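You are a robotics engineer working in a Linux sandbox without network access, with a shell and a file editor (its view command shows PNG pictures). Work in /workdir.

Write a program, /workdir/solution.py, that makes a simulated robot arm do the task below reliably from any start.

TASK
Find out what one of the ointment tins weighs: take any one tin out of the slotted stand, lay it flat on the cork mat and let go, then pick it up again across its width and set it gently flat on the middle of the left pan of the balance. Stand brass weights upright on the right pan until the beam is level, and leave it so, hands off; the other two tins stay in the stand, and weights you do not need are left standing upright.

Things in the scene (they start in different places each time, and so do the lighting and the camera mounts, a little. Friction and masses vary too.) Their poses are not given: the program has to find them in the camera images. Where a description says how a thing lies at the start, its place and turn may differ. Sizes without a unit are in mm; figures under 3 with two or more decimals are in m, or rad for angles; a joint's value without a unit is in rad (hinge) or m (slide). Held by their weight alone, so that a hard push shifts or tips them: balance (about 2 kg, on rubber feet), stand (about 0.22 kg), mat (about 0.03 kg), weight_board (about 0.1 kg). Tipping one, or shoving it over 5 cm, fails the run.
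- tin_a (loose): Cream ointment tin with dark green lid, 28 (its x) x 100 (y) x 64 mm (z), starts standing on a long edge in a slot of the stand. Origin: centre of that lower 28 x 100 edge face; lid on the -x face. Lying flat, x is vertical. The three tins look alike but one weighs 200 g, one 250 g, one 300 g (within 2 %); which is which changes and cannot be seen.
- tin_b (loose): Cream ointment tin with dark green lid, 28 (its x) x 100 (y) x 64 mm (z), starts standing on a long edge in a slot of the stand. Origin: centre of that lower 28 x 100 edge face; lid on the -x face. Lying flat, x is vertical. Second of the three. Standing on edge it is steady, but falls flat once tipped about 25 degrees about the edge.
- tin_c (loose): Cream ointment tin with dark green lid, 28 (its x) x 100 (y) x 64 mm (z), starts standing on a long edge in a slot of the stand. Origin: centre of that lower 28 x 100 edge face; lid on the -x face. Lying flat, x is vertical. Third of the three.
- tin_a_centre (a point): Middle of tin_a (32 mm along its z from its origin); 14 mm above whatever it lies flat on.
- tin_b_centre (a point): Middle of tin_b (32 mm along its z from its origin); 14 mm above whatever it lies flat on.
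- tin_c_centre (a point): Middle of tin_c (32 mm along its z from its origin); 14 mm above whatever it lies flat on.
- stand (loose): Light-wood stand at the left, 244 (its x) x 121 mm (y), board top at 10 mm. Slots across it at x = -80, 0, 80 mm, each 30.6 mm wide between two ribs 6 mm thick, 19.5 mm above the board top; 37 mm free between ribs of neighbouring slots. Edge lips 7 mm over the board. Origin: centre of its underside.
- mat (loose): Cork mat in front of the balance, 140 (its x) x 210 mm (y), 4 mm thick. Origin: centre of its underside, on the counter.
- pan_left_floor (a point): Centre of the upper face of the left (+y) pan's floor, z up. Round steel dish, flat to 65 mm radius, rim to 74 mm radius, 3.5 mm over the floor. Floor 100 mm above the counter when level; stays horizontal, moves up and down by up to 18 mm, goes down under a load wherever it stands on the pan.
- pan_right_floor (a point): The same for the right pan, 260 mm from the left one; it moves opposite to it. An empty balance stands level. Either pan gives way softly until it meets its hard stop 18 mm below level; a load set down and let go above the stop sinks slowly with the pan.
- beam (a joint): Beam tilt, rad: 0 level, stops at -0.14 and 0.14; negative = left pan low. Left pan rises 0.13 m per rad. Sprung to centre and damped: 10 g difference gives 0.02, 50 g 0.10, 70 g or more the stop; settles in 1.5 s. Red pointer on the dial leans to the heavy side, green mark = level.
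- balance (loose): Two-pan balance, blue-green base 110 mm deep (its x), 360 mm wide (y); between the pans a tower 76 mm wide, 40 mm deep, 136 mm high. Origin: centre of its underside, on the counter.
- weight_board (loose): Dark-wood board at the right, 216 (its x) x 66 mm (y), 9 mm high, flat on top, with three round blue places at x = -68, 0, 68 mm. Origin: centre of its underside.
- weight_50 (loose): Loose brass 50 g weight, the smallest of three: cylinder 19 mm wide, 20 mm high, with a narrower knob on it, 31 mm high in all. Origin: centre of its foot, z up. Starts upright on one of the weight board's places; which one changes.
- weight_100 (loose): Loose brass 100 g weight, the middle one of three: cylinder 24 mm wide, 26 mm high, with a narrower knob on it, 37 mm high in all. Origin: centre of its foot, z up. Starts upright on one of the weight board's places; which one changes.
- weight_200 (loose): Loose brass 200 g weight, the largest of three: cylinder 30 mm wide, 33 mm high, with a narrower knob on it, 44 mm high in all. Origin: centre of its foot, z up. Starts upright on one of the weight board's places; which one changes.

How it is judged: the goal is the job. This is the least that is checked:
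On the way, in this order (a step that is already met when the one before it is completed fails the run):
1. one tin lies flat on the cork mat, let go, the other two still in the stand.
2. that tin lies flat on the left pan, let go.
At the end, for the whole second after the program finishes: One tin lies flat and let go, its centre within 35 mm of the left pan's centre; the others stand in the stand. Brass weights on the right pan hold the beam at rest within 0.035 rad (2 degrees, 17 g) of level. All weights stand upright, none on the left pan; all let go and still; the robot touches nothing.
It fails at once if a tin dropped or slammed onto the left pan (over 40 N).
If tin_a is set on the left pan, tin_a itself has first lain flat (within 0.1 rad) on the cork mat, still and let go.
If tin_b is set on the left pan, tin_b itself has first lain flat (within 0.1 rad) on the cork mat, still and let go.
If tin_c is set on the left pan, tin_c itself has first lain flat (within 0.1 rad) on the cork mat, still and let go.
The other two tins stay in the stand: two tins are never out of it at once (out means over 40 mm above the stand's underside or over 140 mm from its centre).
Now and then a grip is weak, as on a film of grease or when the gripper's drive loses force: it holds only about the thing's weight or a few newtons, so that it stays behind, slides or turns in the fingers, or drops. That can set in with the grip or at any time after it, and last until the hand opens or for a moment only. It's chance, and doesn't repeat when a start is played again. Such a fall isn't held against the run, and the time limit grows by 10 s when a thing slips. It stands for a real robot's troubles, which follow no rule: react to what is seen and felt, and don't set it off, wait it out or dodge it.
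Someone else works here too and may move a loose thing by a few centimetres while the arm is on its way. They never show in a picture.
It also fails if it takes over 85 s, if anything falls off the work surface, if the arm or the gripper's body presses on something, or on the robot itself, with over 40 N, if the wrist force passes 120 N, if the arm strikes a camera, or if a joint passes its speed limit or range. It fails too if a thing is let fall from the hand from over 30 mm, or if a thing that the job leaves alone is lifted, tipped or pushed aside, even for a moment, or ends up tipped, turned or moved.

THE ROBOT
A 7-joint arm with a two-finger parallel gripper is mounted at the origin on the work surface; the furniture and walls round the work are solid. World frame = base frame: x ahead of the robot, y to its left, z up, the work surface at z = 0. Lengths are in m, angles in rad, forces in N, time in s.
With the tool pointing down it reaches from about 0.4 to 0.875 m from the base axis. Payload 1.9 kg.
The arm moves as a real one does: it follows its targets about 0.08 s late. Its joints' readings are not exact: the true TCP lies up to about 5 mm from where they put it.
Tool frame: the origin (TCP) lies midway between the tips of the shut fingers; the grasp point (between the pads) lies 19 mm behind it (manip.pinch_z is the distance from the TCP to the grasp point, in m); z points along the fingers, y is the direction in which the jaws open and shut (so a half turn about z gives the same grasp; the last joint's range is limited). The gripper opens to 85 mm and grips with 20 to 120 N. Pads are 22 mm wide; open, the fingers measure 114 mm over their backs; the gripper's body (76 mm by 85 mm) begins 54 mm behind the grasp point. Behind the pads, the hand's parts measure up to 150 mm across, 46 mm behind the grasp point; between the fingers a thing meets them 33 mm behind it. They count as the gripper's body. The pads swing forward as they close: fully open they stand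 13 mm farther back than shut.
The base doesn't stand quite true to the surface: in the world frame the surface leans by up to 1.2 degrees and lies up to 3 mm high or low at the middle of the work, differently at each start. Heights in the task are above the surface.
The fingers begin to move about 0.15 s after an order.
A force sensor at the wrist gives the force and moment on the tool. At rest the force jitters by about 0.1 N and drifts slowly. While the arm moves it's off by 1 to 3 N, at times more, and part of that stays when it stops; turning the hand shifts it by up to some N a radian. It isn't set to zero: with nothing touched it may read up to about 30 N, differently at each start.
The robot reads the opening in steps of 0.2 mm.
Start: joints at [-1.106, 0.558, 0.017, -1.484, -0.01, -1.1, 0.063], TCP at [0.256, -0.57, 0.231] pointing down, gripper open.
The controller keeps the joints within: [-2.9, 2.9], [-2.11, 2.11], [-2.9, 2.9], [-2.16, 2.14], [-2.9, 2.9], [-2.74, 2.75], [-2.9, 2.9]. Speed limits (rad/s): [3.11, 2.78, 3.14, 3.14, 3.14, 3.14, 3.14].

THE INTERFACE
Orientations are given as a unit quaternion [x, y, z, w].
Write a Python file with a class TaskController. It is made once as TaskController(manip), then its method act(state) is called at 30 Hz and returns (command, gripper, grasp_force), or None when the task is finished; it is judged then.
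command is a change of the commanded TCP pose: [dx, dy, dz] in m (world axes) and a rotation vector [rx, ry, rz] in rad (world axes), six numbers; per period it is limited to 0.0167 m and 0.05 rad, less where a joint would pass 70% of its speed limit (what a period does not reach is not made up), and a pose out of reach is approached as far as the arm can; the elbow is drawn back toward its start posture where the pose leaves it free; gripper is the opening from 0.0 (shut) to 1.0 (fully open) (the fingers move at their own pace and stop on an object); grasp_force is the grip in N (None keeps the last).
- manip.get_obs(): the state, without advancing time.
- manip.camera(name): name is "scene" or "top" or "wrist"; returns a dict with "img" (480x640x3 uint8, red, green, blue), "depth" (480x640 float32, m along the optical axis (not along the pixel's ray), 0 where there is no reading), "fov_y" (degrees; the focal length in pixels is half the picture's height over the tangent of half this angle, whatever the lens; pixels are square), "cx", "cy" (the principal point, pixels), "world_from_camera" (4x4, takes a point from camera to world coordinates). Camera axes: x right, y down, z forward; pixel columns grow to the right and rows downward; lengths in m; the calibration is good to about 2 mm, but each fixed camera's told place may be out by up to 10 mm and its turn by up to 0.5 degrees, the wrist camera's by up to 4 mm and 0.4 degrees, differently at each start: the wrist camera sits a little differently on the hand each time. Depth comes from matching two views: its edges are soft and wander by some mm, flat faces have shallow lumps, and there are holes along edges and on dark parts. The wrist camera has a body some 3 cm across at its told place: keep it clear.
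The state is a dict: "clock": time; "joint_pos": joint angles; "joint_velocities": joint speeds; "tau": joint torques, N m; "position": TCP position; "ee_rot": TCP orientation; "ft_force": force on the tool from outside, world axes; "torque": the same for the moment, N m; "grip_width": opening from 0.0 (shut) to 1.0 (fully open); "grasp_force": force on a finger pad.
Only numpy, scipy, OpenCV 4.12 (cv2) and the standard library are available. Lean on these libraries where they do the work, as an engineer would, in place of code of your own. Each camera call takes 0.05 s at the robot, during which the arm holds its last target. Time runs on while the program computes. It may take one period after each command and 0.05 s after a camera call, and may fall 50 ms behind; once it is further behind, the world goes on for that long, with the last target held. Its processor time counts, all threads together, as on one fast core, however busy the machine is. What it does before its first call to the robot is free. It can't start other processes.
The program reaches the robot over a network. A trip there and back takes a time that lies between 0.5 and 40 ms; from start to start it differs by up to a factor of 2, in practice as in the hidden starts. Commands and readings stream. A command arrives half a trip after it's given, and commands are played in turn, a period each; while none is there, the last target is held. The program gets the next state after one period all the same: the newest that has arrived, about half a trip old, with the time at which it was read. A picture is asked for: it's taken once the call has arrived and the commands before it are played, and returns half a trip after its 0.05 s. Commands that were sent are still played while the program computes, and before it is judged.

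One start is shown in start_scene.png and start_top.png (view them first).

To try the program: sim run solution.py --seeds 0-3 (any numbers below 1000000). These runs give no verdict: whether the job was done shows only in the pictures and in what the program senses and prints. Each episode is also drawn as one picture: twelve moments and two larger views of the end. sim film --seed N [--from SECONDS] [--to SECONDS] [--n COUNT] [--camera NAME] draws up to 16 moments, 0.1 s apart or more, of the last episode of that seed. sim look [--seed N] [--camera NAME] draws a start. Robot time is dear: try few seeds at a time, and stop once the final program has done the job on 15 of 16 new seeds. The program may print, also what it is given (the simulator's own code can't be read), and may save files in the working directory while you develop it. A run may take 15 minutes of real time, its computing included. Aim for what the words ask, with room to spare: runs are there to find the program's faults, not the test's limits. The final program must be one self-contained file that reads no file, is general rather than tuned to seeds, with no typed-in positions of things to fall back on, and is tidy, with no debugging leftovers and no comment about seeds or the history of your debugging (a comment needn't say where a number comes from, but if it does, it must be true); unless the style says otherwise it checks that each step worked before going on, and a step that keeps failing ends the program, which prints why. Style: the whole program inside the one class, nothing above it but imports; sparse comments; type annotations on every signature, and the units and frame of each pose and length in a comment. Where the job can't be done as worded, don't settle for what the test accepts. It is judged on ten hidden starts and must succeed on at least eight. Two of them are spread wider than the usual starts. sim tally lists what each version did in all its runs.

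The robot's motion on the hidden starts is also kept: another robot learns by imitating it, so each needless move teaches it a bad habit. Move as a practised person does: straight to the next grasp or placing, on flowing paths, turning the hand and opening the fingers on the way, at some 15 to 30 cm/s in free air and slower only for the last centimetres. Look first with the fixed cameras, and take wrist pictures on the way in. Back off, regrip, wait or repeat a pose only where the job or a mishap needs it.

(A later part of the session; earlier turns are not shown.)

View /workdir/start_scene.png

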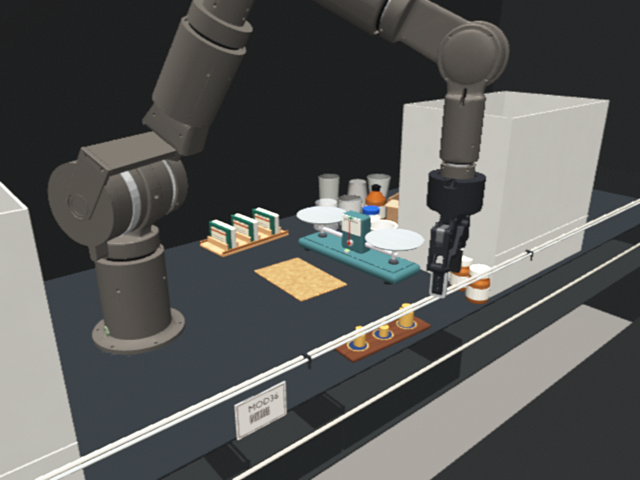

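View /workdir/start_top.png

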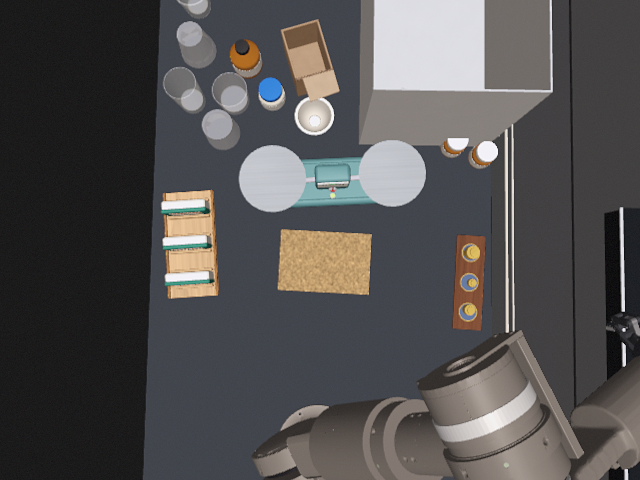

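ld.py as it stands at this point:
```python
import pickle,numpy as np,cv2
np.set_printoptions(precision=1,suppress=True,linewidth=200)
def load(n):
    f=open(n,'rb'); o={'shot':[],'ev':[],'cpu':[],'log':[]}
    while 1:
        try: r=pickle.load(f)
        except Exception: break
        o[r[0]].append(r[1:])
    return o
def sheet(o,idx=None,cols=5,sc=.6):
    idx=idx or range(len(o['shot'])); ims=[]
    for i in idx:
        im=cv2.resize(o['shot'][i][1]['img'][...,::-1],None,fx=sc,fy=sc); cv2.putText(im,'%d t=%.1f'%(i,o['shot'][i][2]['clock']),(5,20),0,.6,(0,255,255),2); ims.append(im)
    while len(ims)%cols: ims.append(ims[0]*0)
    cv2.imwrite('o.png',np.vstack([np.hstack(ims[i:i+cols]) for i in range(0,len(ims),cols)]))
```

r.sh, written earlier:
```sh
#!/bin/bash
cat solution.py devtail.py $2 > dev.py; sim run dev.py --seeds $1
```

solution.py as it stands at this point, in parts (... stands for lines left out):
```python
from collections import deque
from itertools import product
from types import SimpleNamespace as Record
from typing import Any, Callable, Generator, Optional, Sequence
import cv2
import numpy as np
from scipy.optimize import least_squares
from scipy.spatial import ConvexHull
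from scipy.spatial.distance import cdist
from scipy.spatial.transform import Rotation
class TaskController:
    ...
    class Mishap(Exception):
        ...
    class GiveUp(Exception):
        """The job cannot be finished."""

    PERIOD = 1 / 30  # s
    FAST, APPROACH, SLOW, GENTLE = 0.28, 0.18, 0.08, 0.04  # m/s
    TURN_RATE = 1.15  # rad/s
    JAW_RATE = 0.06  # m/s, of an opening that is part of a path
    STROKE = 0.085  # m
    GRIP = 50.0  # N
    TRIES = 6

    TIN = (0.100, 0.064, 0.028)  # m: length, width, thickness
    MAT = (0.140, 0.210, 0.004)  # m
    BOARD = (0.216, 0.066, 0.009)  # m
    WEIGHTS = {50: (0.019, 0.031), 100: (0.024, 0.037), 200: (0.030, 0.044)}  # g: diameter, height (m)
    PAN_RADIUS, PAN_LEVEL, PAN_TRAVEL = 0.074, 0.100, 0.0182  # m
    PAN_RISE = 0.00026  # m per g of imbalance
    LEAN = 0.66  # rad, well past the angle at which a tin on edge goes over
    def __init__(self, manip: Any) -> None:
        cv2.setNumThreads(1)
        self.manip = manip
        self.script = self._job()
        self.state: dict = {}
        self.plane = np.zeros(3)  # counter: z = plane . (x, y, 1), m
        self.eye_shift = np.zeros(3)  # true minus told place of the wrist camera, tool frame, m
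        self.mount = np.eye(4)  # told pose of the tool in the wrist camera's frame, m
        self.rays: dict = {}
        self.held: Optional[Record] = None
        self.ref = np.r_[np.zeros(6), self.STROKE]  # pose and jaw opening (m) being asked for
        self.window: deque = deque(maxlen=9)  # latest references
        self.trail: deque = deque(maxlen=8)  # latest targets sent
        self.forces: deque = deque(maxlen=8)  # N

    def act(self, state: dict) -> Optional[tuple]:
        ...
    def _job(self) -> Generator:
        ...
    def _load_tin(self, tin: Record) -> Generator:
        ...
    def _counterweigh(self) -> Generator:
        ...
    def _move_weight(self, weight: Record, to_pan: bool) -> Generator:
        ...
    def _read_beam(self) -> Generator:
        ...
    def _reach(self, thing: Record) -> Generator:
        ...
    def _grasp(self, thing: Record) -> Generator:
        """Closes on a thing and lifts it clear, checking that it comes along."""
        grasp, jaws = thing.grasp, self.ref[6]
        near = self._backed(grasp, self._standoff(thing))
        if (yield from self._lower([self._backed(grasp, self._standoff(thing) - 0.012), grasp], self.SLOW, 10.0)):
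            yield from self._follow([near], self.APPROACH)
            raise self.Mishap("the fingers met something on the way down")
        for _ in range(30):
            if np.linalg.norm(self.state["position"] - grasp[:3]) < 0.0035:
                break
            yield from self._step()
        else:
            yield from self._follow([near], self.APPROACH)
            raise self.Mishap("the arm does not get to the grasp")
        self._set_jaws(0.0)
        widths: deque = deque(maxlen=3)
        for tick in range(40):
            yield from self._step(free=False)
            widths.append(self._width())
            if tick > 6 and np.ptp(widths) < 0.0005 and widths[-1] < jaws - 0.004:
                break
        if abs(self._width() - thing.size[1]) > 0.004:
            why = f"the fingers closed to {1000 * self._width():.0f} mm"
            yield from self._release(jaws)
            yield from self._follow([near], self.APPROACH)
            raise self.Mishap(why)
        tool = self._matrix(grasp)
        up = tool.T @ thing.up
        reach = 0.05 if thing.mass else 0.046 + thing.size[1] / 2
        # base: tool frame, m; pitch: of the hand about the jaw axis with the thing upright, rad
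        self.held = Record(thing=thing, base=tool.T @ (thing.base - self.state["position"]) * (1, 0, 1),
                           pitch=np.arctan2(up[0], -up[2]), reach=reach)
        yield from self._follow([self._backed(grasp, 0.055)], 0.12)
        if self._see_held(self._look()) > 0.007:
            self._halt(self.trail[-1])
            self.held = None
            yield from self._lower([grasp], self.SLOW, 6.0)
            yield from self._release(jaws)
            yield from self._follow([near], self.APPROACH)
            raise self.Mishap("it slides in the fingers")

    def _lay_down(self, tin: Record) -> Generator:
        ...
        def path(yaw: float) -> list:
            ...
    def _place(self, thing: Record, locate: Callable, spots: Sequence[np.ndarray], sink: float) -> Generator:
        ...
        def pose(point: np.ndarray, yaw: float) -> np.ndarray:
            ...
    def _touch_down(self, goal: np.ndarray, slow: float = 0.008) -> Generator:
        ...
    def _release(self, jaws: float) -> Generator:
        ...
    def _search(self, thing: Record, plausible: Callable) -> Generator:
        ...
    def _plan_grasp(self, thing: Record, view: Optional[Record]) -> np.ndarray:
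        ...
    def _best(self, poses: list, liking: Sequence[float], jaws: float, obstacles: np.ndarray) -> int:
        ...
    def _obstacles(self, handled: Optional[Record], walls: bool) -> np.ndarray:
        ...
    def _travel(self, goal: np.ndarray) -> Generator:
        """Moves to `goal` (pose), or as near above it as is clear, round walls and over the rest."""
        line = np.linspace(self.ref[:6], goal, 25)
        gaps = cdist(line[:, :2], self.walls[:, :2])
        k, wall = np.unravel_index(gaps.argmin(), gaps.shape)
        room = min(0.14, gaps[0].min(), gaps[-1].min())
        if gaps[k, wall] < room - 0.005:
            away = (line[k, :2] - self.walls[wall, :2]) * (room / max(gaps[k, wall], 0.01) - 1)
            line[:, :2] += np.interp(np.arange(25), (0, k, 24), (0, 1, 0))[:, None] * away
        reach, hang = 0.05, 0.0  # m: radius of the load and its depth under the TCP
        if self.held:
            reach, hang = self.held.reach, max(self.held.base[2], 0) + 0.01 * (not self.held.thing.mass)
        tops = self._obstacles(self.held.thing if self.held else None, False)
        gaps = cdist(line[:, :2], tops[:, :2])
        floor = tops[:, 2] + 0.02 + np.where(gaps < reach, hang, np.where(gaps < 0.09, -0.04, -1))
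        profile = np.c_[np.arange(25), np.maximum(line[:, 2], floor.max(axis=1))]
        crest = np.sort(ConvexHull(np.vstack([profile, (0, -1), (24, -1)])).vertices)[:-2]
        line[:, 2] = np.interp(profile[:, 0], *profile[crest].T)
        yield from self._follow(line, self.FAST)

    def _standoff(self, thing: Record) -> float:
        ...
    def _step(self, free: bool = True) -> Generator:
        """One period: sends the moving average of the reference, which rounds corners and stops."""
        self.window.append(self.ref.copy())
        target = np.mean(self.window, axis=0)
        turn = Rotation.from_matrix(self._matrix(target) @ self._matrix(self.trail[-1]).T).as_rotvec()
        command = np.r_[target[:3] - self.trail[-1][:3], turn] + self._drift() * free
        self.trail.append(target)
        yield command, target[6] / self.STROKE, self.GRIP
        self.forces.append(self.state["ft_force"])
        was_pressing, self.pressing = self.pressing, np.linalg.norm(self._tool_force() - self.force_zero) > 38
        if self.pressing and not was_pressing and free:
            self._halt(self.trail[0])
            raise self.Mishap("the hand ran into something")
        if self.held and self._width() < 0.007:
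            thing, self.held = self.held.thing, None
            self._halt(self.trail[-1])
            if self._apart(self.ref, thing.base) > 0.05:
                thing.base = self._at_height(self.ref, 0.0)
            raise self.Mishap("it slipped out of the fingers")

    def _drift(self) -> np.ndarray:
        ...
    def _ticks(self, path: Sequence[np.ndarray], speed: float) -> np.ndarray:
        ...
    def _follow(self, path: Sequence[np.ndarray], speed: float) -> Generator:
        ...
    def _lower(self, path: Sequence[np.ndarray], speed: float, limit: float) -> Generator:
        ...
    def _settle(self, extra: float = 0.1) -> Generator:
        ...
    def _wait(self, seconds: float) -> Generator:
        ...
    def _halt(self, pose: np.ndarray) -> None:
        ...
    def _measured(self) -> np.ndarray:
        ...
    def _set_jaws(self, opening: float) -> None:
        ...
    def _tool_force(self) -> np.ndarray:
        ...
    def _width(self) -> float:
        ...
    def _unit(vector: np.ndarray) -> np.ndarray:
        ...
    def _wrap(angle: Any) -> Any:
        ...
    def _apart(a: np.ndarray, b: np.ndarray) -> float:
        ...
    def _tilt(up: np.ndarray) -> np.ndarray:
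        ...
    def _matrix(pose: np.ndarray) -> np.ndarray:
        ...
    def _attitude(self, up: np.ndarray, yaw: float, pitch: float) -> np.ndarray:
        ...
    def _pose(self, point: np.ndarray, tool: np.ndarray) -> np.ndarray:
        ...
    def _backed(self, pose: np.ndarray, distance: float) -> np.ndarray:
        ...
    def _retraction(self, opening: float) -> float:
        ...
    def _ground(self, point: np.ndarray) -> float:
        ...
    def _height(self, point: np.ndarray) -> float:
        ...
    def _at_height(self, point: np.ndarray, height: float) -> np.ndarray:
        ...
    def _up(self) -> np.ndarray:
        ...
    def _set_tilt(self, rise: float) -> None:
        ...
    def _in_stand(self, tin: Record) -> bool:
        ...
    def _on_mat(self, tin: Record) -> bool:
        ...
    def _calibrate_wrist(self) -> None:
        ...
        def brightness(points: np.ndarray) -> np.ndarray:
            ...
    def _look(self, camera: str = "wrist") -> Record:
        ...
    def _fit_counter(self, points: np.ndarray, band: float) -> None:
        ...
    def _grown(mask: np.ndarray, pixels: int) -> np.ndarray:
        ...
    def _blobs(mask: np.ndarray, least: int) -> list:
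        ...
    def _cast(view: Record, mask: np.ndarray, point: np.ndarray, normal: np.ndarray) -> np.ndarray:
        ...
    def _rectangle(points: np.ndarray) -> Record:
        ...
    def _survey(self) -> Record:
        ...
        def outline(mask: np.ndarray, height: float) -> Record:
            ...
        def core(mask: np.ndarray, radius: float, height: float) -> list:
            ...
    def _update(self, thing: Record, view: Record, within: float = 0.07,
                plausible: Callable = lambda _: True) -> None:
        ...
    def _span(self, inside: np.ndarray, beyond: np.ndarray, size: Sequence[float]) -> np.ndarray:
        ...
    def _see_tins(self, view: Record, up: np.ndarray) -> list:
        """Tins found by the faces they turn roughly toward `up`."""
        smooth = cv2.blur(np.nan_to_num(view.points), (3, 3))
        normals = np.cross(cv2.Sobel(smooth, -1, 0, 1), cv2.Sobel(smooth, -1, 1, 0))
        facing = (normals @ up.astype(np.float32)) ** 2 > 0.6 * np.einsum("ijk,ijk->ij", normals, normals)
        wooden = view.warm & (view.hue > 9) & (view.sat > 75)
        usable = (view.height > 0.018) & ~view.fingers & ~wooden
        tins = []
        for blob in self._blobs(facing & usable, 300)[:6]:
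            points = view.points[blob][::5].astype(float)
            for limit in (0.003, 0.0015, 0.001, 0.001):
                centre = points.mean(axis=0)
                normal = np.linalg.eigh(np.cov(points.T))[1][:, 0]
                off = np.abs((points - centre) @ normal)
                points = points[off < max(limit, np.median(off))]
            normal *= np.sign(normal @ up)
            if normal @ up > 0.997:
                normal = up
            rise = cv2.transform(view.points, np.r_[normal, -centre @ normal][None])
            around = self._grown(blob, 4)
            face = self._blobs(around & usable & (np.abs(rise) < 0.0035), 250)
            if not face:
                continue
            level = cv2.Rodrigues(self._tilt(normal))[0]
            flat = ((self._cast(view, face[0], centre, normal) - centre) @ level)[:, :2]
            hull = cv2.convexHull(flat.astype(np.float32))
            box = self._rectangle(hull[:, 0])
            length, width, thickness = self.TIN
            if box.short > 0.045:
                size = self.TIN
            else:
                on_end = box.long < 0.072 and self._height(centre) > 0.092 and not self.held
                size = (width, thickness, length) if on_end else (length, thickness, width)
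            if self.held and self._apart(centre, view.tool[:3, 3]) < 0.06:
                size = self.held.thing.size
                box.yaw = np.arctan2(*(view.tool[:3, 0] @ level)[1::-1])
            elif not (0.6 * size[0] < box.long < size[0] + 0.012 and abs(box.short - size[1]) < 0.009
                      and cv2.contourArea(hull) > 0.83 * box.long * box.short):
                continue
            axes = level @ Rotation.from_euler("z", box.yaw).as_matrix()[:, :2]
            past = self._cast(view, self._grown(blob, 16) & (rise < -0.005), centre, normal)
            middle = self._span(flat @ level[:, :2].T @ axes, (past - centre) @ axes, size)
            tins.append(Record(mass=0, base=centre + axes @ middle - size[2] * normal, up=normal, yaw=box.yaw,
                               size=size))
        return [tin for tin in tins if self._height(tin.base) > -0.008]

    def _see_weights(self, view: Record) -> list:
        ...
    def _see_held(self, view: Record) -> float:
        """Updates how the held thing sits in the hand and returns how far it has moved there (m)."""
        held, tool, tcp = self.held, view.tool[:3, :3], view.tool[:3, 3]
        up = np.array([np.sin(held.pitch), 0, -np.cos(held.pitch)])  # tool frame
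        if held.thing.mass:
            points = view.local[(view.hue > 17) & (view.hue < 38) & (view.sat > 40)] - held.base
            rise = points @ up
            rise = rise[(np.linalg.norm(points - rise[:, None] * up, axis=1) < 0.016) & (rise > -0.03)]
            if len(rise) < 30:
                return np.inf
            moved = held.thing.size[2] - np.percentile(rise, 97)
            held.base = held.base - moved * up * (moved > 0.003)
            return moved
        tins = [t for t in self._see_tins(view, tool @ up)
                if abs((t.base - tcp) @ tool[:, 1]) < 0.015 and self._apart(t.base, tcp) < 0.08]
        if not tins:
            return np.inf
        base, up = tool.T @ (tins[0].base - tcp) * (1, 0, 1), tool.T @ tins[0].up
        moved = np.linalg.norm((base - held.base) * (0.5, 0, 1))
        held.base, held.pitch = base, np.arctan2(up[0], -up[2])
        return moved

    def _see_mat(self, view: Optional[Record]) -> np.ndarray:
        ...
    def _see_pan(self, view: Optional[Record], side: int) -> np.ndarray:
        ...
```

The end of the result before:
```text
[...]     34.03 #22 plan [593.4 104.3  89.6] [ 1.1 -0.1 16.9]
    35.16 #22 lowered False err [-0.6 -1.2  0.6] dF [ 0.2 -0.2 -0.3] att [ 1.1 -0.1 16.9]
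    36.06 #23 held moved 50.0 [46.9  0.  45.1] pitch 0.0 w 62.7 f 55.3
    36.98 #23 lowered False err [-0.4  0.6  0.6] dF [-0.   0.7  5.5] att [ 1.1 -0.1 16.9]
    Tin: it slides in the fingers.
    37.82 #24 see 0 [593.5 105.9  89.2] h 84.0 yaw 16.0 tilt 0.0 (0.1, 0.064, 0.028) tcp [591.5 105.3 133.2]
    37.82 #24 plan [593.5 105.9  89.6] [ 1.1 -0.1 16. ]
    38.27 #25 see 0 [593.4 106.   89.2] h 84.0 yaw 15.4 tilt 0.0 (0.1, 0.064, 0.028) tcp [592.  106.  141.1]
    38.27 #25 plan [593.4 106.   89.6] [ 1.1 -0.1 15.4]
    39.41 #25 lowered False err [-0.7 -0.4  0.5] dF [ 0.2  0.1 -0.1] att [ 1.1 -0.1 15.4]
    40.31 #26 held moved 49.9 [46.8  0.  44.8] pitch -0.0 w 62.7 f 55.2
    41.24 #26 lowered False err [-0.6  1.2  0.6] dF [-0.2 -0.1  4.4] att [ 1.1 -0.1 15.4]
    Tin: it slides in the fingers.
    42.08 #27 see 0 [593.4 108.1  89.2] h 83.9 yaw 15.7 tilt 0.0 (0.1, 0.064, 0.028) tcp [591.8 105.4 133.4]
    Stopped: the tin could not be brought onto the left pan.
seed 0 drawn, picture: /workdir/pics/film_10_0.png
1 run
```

```bash
cd /workdir; python3 - <<'E'
from ld import *
o=load('d/r_19620_1354.pkl')
sheet(o,range(2,14),4,.75)
f0=None
for st,tg,h in o['log']:
    if 4.9<st['clock']<5.9 or 11.6<st['clock']<12.5 or 8.4<st['clock']<9: print('%.2f'%st['clock'],tg[:3]*1000,st['position']*1000,st['ft_force'],'%.1f %.0f'%(st['grip_width']*85,st['grasp_force']))
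F=np.array([l[0]['ft_force'] for l in o['log']]); t=np.array([l[0]['clock'] for l in o['log']]); k=np.argsort(-F[:,2])[:10]; print(t[k],F[k,2])
E
```

View /workdir/o.png

```text
4.92 [386.6 275.8  49. ] [386.4 275.2  49.9] [ -1.1  -5.9 -14. ] 53.9 0
4.95 [386.6 275.8  49. ] [386.4 275.2  49.5] [ -1.1  -5.8 -14.1] 53.9 0
4.98 [386.6 275.8  49. ] [386.3 275.2  49.4] [ -1.1  -5.8 -14. ] 53.9 0
5.02 [386.6 275.8  49. ] [386.3 275.2  49.5] [ -1.2  -6.  -13.8] 53.9 0
5.05 [386.6 275.8  49. ] [386.2 275.1  49.5] [ -1.4  -6.  -14. ] 53.9 0
5.08 [386.6 275.8  49. ] [386.1 275.   49.5] [ -1.2  -5.9 -14. ] 53.9 0
5.12 [386.6 275.8  49. ] [386.1 275.   49.6] [ -1.4  -5.9 -14. ] 53.5 0
5.15 [386.6 275.8  49. ] [386.  274.9  49.6] [ -1.5  -6.  -14.3] 49.4 0
5.18 [386.6 275.8  49. ] [386.  274.9  49.6] [ -1.2  -6.1 -14.1] 44.5 0
5.22 [386.6 275.8  49. ] [385.9 274.8  49.6] [ -1.1  -6.1 -13.9] 39.6 0
5.25 [386.6 275.8  49. ] [385.8 274.8  49.7] [ -1.3  -6.3 -13.9] 34.7 0
5.28 [386.6 275.8  49. ] [385.9 274.8  49.7] [  1.2  -5.9 -12.1] 29.6 0
5.32 [386.6 275.8  49. ] [386.  274.7  49.9] [ 0.  -4.2 -6. ] 27.3 49
5.35 [386.6 275.8  49. ] [386.  274.6  49.9] [ 1.8 -2.7 -4.2] 27.3 50
5.38 [386.6 275.8  49.4] [386.  274.7  49.9] [ 1.7 -3.6 -4. ] 27.3 50
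5.42 [386.6 275.8  50.3] [386.  274.6  49.9] [ 2.4 -3.4 -6.7] 27.3 50
5.45 [386.6 275.8  51.6] [385.9 274.6  49.9] [ 2.  -4.3 -8.4] 27.3 50
5.48 [386.6 275.8  53.4] [385.8 274.5  49.9] [  1.5  -4.8 -10.8] 27.3 49
5.52 [386.6 275.7  55.6] [385.8 274.4  49.9] [  0.9  -5.3 -12.9] 27.3 49
5.55 [386.6 275.7  58.2] [385.7 274.3  50. ] [  0.7  -5.2 -15.3] 27.3 49
5.58 [386.6 275.6  61.2] [385.3 274.1  50. ] [  1.7  -4.6 -16.9] 27.3 49
5.62 [386.6 275.6  64.7] [384.3 273.2  50.3] [  0.5  -4.7 -17.7] 27.3 49
5.65 [386.6 275.5  68.7] [382.9 272.3  51.2] [ -0.3  -5.6 -17.5] 27.3 49
5.68 [386.6 275.5  72.6] [382.  271.5  52.9] [ -0.1  -5.6 -17.4] 27.3 49
5.72 [386.6 275.4  76.5] [381.9 271.4  55.7] [ -1.2  -7.4 -17. ] 27.3 49
5.75 [386.7 275.3  80.4] [382.3 271.7  59.2] [ -1.2  -7.  -17. ] 27.3 49
5.78 [386.7 275.3  84.4] [382.9 272.2  63.5] [ -1.   -7.5 -16.5] 27.3 49
5.82 [386.7 275.2  88.3] [383.8 272.8  68.2] [ -1.1  -6.9 -16.6] 27.3 49
5.85 [386.7 274.5  91.8] [384.5 273.4  73. ] [ -0.8  -6.4 -17.1] 27.3 49
8.41 [403.7  41.8  41.2] [404.4  41.2  42.8] [ -4.4   3.  -13.7] 27.3 50
8.44 [403.7  41.7  41.2] [404.4  41.3  42.6] [ -4.6   3.  -13.8] 27.3 50
8.47 [403.7  41.6  41.1] [404.4  41.3  42.4] [ -4.5   3.1 -13.7] 27.3 50
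8.51 [403.8  41.4  40.9] [404.4  41.4  42.4] [ -4.3   3.4 -13.7] 27.3 50
8.54 [403.8  41.2  40.8] [404.4  41.4  42.3] [ -4.3   3.2 -13.8] 27.3 49
8.57 [403.9  40.9  40.6] [404.4  41.5  42.3] [ -4.3   3.1 -13.9] 27.3 49
8.61 [404.   40.5  40.3] [404.5  41.5  42.3] [ -4.4   3.  -13.9] 27.3 50
8.64 [404.1  40.1  40. ] [404.6  41.5  42.3] [ -4.3   2.8 -13.9] 27.3 49
8.68 [404.2  39.6  39.7] [404.7  41.4  42.2] [ -4.3   3.  -13.9] 27.3 50
8.71 [404.4  39.   39.3] [404.7  41.3  42.2] [ -4.3   2.9 -13.3] 27.3 49
8.74 [404.5  38.5  38.9] [404.7  41.1  42. ] [ -4.    3.3 -12.7] 27.6 21
8.78 [404.6  37.9  38.6] [404.6  41.   41.8] [ -3.7   3.2 -10.7] 28.6 0
8.81 [404.8  37.4  38.2] [404.5  40.8  41.5] [ -4.3   3.3 -10.8] 29.8 0
8.84 [404.9  36.8  37.8] [404.3  40.5  41.1] [ -4.7   3.4 -10.7] 31.2 0
8.88 [405.   36.3  37.4] [404.1  40.2  40.7] [ -4.6   3.1 -11. ] 32.5 0
8.91 [405.2  35.7  37. ] [404.   39.9  40.2] [ -4.5   2.9 -10.5] 34.3 0
8.94 [405.3  35.2  36.7] [403.6  39.4  39.7] [ -5.    3.  -10.8] 36.3 0
8.97 [405.5  34.7  36.3] [403.   38.7  39.2] [-4.8  2.7 -9.9] 38.2 0
11.61 [411.6  24.    9.3] [411.7  23.5  11.2] [ -4.8   3.4 -12.5] 84.9 0
11.64 [411.6  24.    9.3] [411.5  23.5  10.5] [ -4.5   3.3 -11.9] 84.9 0
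11.68 [411.6  24.    9.3] [411.4  23.5  10.1] [ -4.5   3.3 -12.3] 84.9 0
11.71 [411.6  24.    9.3] [411.4  23.6  10. ] [ -4.4   3.5 -12.1] 84.9 0
11.74 [411.6  24.    9.3] [411.4  23.7   9.8] [ -4.2   3.3 -12.4] 84.9 0
11.78 [411.6  24.    9.3] [411.4  23.8   9.7] [ -4.3   3.5 -12.1] 84.9 0
11.81 [411.6  24.    9.3] [411.3  23.9   9.7] [ -4.4   3.5 -12.3] 84.9 0
11.84 [411.6  24.    9.3] [411.3  24.    9.6] [ -4.3   3.4 -12.5] 84.5 0
11.88 [411.6  24.    9.3] [411.2  24.1   9.5] [ -4.6   3.3 -12.5] 80.6 0
11.91 [411.6  24.    9.3] [411.1  24.2   9.4] [ -4.1   3.5 -12.1] 76.3 0
11.94 [411.6  24.    9.3] [411.1  24.3   9.3] [ -4.    3.6 -12.4] 71.8 0
11.97 [411.6  24.    9.3] [411.   24.4   9.2] [ -4.1   3.4 -12.5] 67.1 0
12.01 [411.6  24.    9.3] [411.1  24.4   9.3] [-7.2  8.8 38.6] 63.1 42
12.04 [411.6  24.    9.3] [411.1  24.4   9.3] [-6.8 10.4 32.4] 62.9 52
12.07 [411.7  24.    9.8] [411.2  24.5   9.4] [-8.1  6.4 16.8] 62.9 50
12.11 [411.9  24.   10.6] [411.1  24.5   9.4] [-9.   3.6 14.6] 62.9 50
12.14 [412.1  24.1  11.9] [411.2  24.5   9.4] [-8.9  3.7 17. ] 62.9 50
12.18 [412.4  24.1  13.6] [411.2  24.4   9.4] [-9.5  6.5 14.2] 62.9 50
12.21 [412.9  24.2  15.7] [411.3  24.4   9.4] [-9.3  3.9  3.9] 62.9 51
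12.24 [413.4  24.2  18.3] [411.5  24.5   9.6] [ -4.    3.7 -15.6] 62.7 55
12.28 [413.9  24.3  21.3] [411.8  24.6  10. ] [ -5.    4.6 -15.9] 62.7 55
12.31 [414.6  24.4  24.7] [411.9  24.4  10.8] [ -3.6   3.4 -16.2] 62.7 55
12.34 [415.4  24.5  28.6] [411.2  24.3  12.3] [ -4.1   4.2 -15.9] 62.7 55
12.38 [416.1  24.6  32.5] [410.2  24.4  14.4] [ -4.7   3.9 -16.8] 62.7 55
12.41 [416.9  24.7  36.3] [409.3  24.6  16.9] [ -5.2   4.5 -16.1] 62.7 55
12.44 [417.6  24.7  40.2] [408.4  24.8  20. ] [ -5.4   4.3 -15.5] 62.7 55
12.47 [418.4  24.8  44. ] [408.1  24.9  23.7] [ -6.5   4.7 -15.5] 62.7 55
[12.  12.  12.1 12.1 12.1 12.2 12.2 31.3 39.9 31.4] [38.6 32.4 17.  16.8 14.6 14.2  3.9 -0.3 -0.4 -0.5]
```

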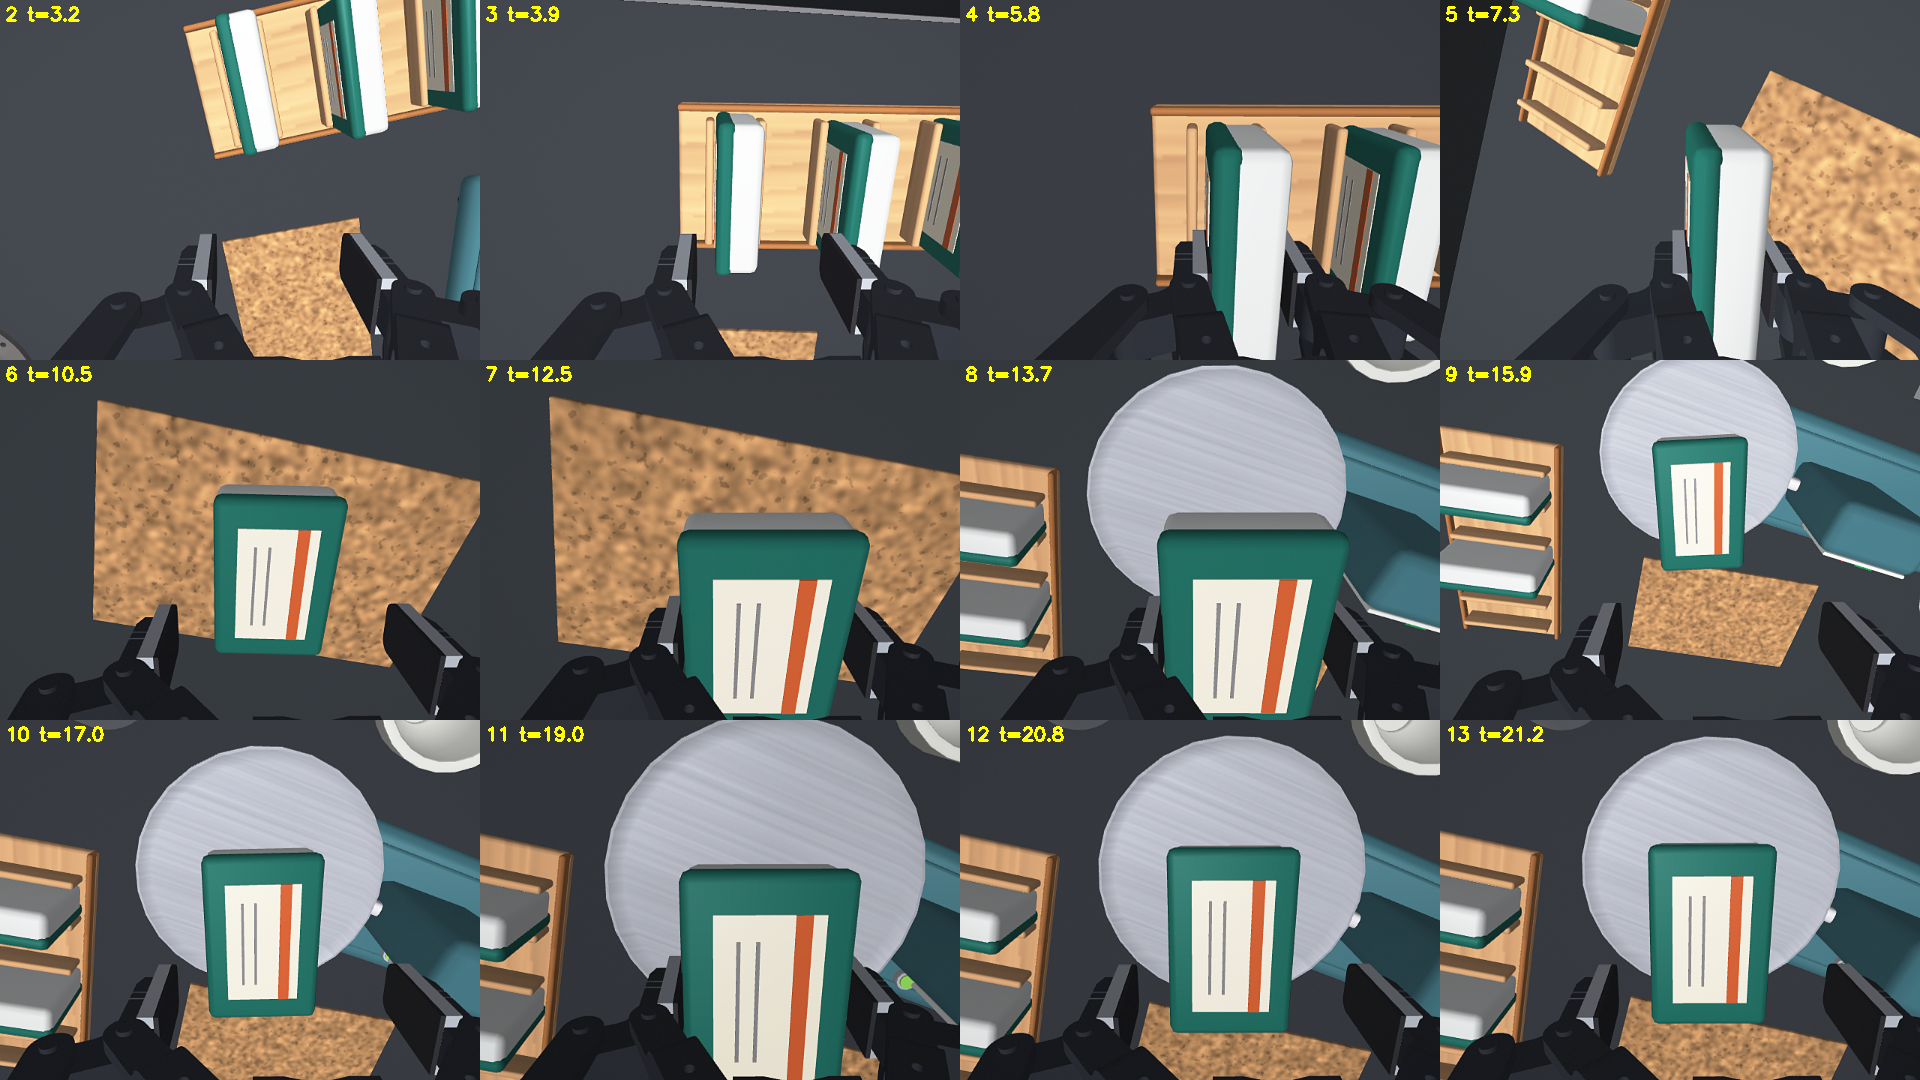

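```bash
cd /workdir; python3 - <<'E'
exec(open('ed.py').read())
rep("GRIP = 50.0  # N","CLOSING_GRIP, CARRYING_GRIP = 20.0, 45.0  # N")
rep("self.STROKE, self.GRIP","self.STROKE, self.grip")
rep('''        self.forces: deque''','''        self.grip = self.CLOSING_GRIP
        self.forces: deque''')
rep('''        self._set_jaws(0.0)
''','''        self._set_jaws(0.0)
        self.grip = self.CLOSING_GRIP  # the pads swing forward, so a hard grip presses the thing down
''')
rep('''        yield from self._follow([self._backed(grasp, 0.055)], 0.12)
''','''        yield from self._follow([self._backed(grasp, 0.014)], 0.06)
        self.grip = self.CARRYING_GRIP
        yield from self._follow([self._backed(grasp, 0.055)], 0.14)
''')
block("            if self.held and self._apart(centre","            axes = level @",'''            if self.held:
                size = self.held.thing.size
                box.yaw = np.arctan2(*(view.tool[:3, 0] @ level)[1::-1])
                if abs(np.ptp(flat @ (-np.sin(box.yaw), np.cos(box.yaw))) - size[1]) > 0.010:
                    continue
            elif not (0.6 * size[0] < box.long < size[0] + 0.012 and abs(box.short - size[1]) < 0.009
                      and cv2.contourArea(hull) > 0.83 * box.long * box.short):
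                continue
''')
rep(" > 0.092 and not self.held"," > 0.092")
rep('''tool[:, 1]) < 0.015 and self._apart(t.base, tcp) < 0.08]''','''tool[:, 1]) < 0.008 and np.linalg.norm(t.base - tcp) < 0.075]''')
save()
E
./r.sh 0
```

```text
seed 0: ran (34.73 s)
  peaks (forces smoothed over 0.04 s; joint_speed as a share of its limit): {'wrist_N': 27.61, 'joint_speed': 0.53}
  printed:
    d/r_19689_1414.pkl
    0.00 #0 eye [ 1.8 -3.   2.8]
    0.00 #1 mat [413.   20.4  16.3] pans [ 627.3  102.2  113.2  593.1 -157.5  110.6] tin [396.7 273.8  24.8] {50: array([ 556., -332.,   18.]), 100: array([ 421., -327.,   18.]), 200: array([ 488., -329.,   18.])}
    0.00 #1 plan [396.7 273.5  57.9] [ 0.6 -0.  92.2]
    3.23 #2 see 0 [386.1 275.5  16.3] h 9.1 yaw 93.4 tilt 0.0 (0.1, 0.028, 0.064) tcp [382.6 198.1 192.3]
    3.23 #2 plan [386.1 275.   49.4] [ 0.9  0.1 93.4]
    3.86 #3 see 0 [386.5 276.3  15.9] h 9.1 yaw 92.4 tilt 0.0 (0.1, 0.028, 0.064) tcp [391.2 278.1 145.2]
    4.92 #3 lowered False err [-0.2 -0.6  0.9] dF [ 0.1 -0.1 -0.6] att [ 0.9  0.1 93.4]
    5.95 #4 held moved 0.5 [ 1.8  0.  34.4] pitch 0.1 w 27.3 f 51.4
    7.41 #5 mat [410.8  21.3   7.2]
    7.41 #5 held moved 0.0 [ 1.8  0.  34.4] pitch 0.1 w 27.3 f 51.5
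    8.54 #5 lowered False err [ 0.8 -0.4  1.4] dF [ 0.4  0.  -0.6] att [37.8  8.  12.8]
    9.71 #5 plan [409.5  21.    8.9] [-1.7 10.8 12.9]
    10.61 #6 see 0 [413.   23.9   7.6] h 4.2 yaw 12.5 tilt 0.0 (0.1, 0.064, 0.028) tcp [419.3  25.2  62. ]
    10.61 #6 plan [411.7  23.6   9.3] [-1.4 11.  12.6]
    11.74 #6 lowered False err [-0.1 -0.5  1.2] dF [ 0.1 -0.7 -1.1] att [-1.4 11.  12.6]
    12.74 #7 held moved 1.1 [0.6 0.  2.1] pitch -11.5 w 62.7 f 58.0
    13.90 #8 pan 0 [619.2 104.2 105.5] h 100.30
    13.90 #8 held moved 0.1 [0.6 0.  2.2] pitch -11.5 w 62.7 f 58.0
    15.16 #8 lowered False err [ 0.1 -0.2  1.2] dF [-1.3  0.  -0.1] att [-1.3 11.  12.7]
    15.86 #9 see 0 [620.2 105.1  87.3] h 82.2 yaw 13.2 tilt 0.0 (0.1, 0.064, 0.028) tcp [621.7 103.8 126.8]
    15.86 #9 plan [ 488.5 -329.3   22.8] [   0.6   -0.  -133.5]
    18.18 #10 see 200 [ 494.5 -332.7    9.4] h 8.9 yaw 0.0 tilt 0.0 (0.03, 0.03, 0.044) tcp [ 501.  -276.9  158.5]
    18.18 #10 plan [ 494.5 -332.7   14.3] [  0.4  -0.7 -43.5]
    19.95 #11 see 200 [ 493.4 -333.1    9.3] h 9.1 yaw 0.0 tilt 0.0 (0.03, 0.03, 0.044) tcp [ 498.5 -337.9  118.9]
    21.12 #11 lowered False err [-0.3 -0.1  0.8] dF [ 0.3  0.7 -0.6] att [  0.4  -0.7 -43.5]
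    22.15 #12 held moved 0.7 [ 0.6 -0.   5.6] pitch 0.5 w 28.4 f 48.1
    23.34 #13 pan 1 [ 590.7 -153.5  121. ] h 118.46
    23.34 #13 held moved 0.7 [ 0.6 -0.   5.6] pitch 0.5 w 28.4 f 48.2
    24.20 #13 lowered False err [ 3.1 -1.3  3.1] dF [-0.9 -0.6  2.4] att [  0.6  -0.9 -43.5]
    24.90 #14 see 200 [ 576.5 -128.3  121.2] h 118.5 yaw 0.0 tilt 0.0 (0.03, 0.03, 0.044) tcp [ 568.2 -125.6  150.1]
    25.39 #15 pan 1 [ 591.2 -153.   120.9] h 118.41
    25.69 #16 pan 1 [ 591.2 -153.   120.9] h 118.42
    25.69 #16 plan [ 420.5 -327.    23.3] [  0.6  -0.  -97.5]
    26.73 #17 see 100 [ 425.6 -327.4    9. ] h 9.0 yaw 0.0 tilt 0.0 (0.024, 0.024, 0.037) tcp [ 464.8 -276.4  171.2]
    26.73 #17 plan [ 425.5 -327.5   14.3] [  0.6  -0.7 -97.5]
    27.32 #18 see 100 [ 424.8 -329.3    9.2] h 8.9 yaw 0.0 tilt 0.0 (0.024, 0.024, 0.037) tcp [ 420.2 -334.1  111.4]
    28.38 #18 lowered False err [-0.2  0.5  0.7] dF [-0.1  1.3  0. ] att [  0.6  -0.7 -97.5]
    29.41 #19 held moved 0.7 [ 0.2 -0.   4.6] pitch -0.2 w 22.2 f 47.4
    30.60 #20 pan 1 [ 592.3 -152.8  121.3] h 118.40
    30.60 #20 held moved 0.6 [ 0.2 -0.   4.6] pitch -0.2 w 22.2 f 47.4
    31.83 #20 lowered False err [0.1 0.2 1.1] dF [-0.   0.7 -0.1] att [  0.8  -0.8 -97.5]
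    32.53 #21 see 100 [ 569.2 -176.5  102.3] h 100.1 yaw 0.0 tilt 0.0 (0.024, 0.024, 0.037) tcp [ 563.7 -175.4  150.4]
    33.03 #22 pan 1 [ 592.9 -152.5  102.4] h 99.55
    33.33 #23 pan 1 [ 593.1 -152.5  102.5] h 99.71
    The beam is level: the tin weighs 300 g.
seed 0 drawn, picture: /workdir/pics/film_11_0.png
1 run
```

View /workdir/pics/film_11_0.png

```bash
cd /workdir; python3 - <<'E'
from ld import *
o=load('d/r_19689_1414.pkl')
sheet(o,range(9,24),5,.6)
for st,tg,h in o['log']:
    t=st['clock']
    if 12.0<t<12.5 or 23.3<t<24.6 or t>33.3 and int(t*30)%8==0: print('%.2f'%t,tg[:3]*1000,st['position']*1000,st['ft_force'],'%.1f %.0f'%(st['grip_width']*85,st['grasp_force']))
print(np.array(o['cpu']).ravel()*1000)
E
```

View /workdir/o.png

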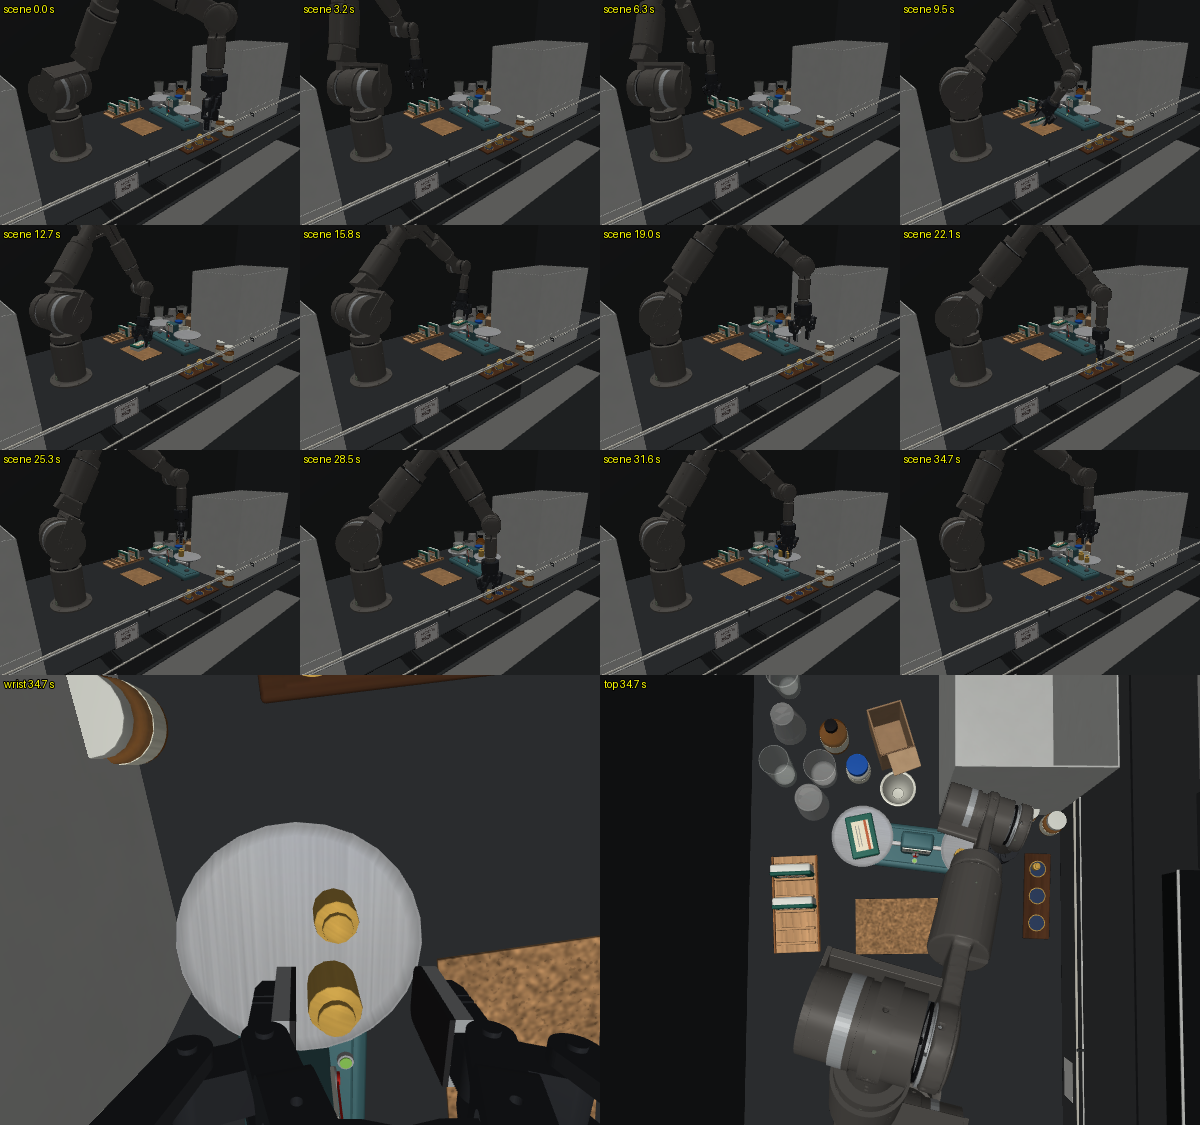

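```text
12.01 [411.7  23.6   9.3] [411.3  23.9   9.4] [ -4.3   3.4 -12.7] 76.3 0
12.04 [411.7  23.6   9.3] [411.2  24.    9.3] [ -4.4   3.5 -12.5] 71.8 0
12.07 [411.7  23.6   9.3] [411.1  24.1   9.2] [ -4.2   3.8 -12.5] 67.1 0
12.11 [411.7  23.6   9.3] [411.3  24.1   9.2] [-6.   5.9 12.6] 63.5 19
12.14 [411.7  23.6   9.3] [411.3  24.1   9.2] [-5.6  7.3 17.5] 63.3 21
12.18 [411.8  23.6   9.5] [411.2  24.1   9.2] [-6.   6.3 17.9] 63.3 21
12.21 [411.9  23.6   9.9] [411.2  24.1   9.1] [-6.8  5.4 18.1] 63.3 21
12.24 [412.   23.7  10.5] [411.3  24.1   9.2] [-7.5  3.5 12.5] 63.3 20
12.28 [412.1  23.7  11.2] [411.3  24.1   9.2] [-7.3  2.7  7.8] 63.3 19
12.31 [412.3  23.7  12.2] [411.3  24.1   9.2] [-8.5  4.4  2.6] 63.3 19
12.34 [412.5  23.7  13.3] [411.4  24.1   9.2] [-7.7  2.7 -4.1] 63.3 20
12.38 [412.8  23.8  14.6] [411.6  24.2   9.3] [ -4.3   3.6 -15.4] 63.3 23
12.41 [413.1  23.8  16.2] [411.8  24.4   9.6] [ -4.9   4.4 -15.7] 63.3 23
12.44 [413.5  23.8  18.2] [412.1  24.2  10.1] [ -5.3   4.2 -15.5] 63.3 23
12.47 [413.9  23.9  20.5] [412.3  23.9  10.9] [ -4.4   3.9 -15.5] 63.3 23
23.31 [ 566.8 -131.6  148.4] [ 559.4 -152.5  153.1] [ -0.2   9.5 -16.1] 28.4 48
23.34 [ 567.6 -129.6  148.2] [ 561.8 -145.8  153.5] [  1.9   9.7 -15.2] 28.4 48
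23.47 [ 568.2 -128.6  147.6] [ 567.9 -130.9  154.7] [  1.6   8.9 -15.4] 28.4 48
23.50 [ 568.7 -128.4  146.7] [ 568.2 -130.1  154.3] [  1.4  10.  -15.8] 28.4 48
23.53 [ 569.2 -128.3  145.6] [ 568.1 -130.   153.8] [  1.2   8.6 -16. ] 28.4 48
23.57 [ 569.8 -128.   144.1] [ 568.1 -129.8  153. ] [  1.8   8.4 -15.5] 28.4 48
23.60 [ 570.5 -127.8  142.4] [ 568.1 -129.5  152. ] [  1.9   8.5 -15.3] 28.4 48
23.63 [ 571.1 -127.6  140.5] [ 568.1 -129.3  150.9] [  1.8   8.8 -15.7] 28.4 48
23.67 [ 571.7 -127.4  138.4] [ 568.  -129.2  149.5] [ -0.2   8.8 -15.7] 28.4 48
23.70 [ 572.4 -127.2  136.2] [ 567.8 -129.2  147.8] [ -0.6   8.5 -15.2] 28.4 48
23.73 [ 572.9 -127.   134.2] [ 568.3 -129.3  145.9] [  0.9   8.5 -15. ] 28.4 48
23.77 [ 573.3 -126.9  132.3] [ 569.1 -129.5  143.8] [  1.    9.4 -14.5] 28.4 48
23.80 [ 573.5 -126.8  130.5] [ 569.8 -129.6  141.5] [  2.3   9.1 -15.7] 28.4 48
23.83 [ 573.6 -126.8  128.9] [ 570.5 -129.8  139.1] [  2.4   8.5 -15.5] 28.4 48
23.87 [ 573.6 -126.8  127.6] [ 571.1 -129.9  136.8] [  1.3   8.5 -15.7] 28.4 48
23.90 [ 573.6 -126.8  126.6] [ 571.8 -130.   134.6] [  1.7   8.6 -16. ] 28.4 48
23.93 [ 573.6 -126.8  125.7] [ 572.4 -130.2  132.6] [  1.8   7.5 -16.2] 28.4 48
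23.97 [ 573.6 -126.8  125. ] [ 573.1 -130.   130.9] [  1.9   7.7 -15.9] 28.4 48
24.00 [ 573.6 -126.8  124.4] [ 573.9 -129.5  129.5] [  1.    8.2 -15.9] 28.4 48
24.03 [ 573.6 -126.8  124. ] [ 574.6 -129.   128.4] [  0.6   8.6 -16.3] 28.4 48
24.07 [ 573.6 -126.8  123.7] [ 575.2 -128.6  127.7] [  0.8   9.1 -16.5] 28.4 48
24.10 [ 573.6 -126.8  123.6] [ 575.7 -128.3  127.2] [  1.3   8.9 -15.9] 28.4 48
24.13 [ 573.6 -126.8  123.6] [ 576.1 -128.2  126.9] [  0.9   8.4 -13.3] 28.4 48
24.17 [ 573.6 -126.8  123.6] [ 576.4 -128.1  126.7] [  0.7   8.4 -13.5] 28.4 48
24.20 [ 573.6 -126.8  123.6] [ 576.7 -128.1  126.6] [  0.9   8.3 -13.2] 28.4 48
24.23 [ 573.6 -126.8  123.6] [ 576.8 -128.1  126.5] [  1.1   8.4 -13.4] 28.4 48
24.27 [ 573.6 -126.8  123.6] [ 577.  -128.   126.6] [  1.    8.2 -13.1] 28.4 48
24.30 [ 573.6 -126.8  123.6] [ 577.  -128.   126.6] [  1.    8.  -13.4] 28.4 48
24.33 [ 573.6 -126.8  123.6] [ 577.  -127.9  126.5] [  1.9   7.5 -12.5] 28.4 48
24.37 [ 573.6 -126.8  123.6] [ 576.7 -127.8  126.3] [  1.7   8.3 -13.1] 28.4 48
24.40 [ 573.6 -126.8  123.6] [ 576.1 -127.7  126. ] [  1.3   8.5 -14. ] 29.0 27
24.43 [ 573.6 -126.8  123.6] [ 575.6 -127.5  125.7] [  0.9   8.1 -13.4] 33.1 0
24.47 [ 573.6 -126.8  124.2] [ 575.3 -127.4  125.5] [  0.8   8.1 -13.4] 38.0 0
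24.50 [ 573.5 -126.8  125.5] [ 575.  -127.3  125.4] [  1.1   8.  -13.6] 42.9 0
24.53 [ 573.5 -126.8  127.4] [ 574.8 -127.3  125.3] [  1.1   8.1 -13.3] 47.3 0
24.57 [ 573.5 -126.8  130. ] [ 574.7 -127.2  125.2] [  1.2   8.5 -13.6] 47.8 0
[27.8 12.   8.  12.   8.   8.  12.  18.4 20.   8.   4.   8.   8.   4.   8.   8.   8.   4.   8.   4.   4.   8.   8. ]
```

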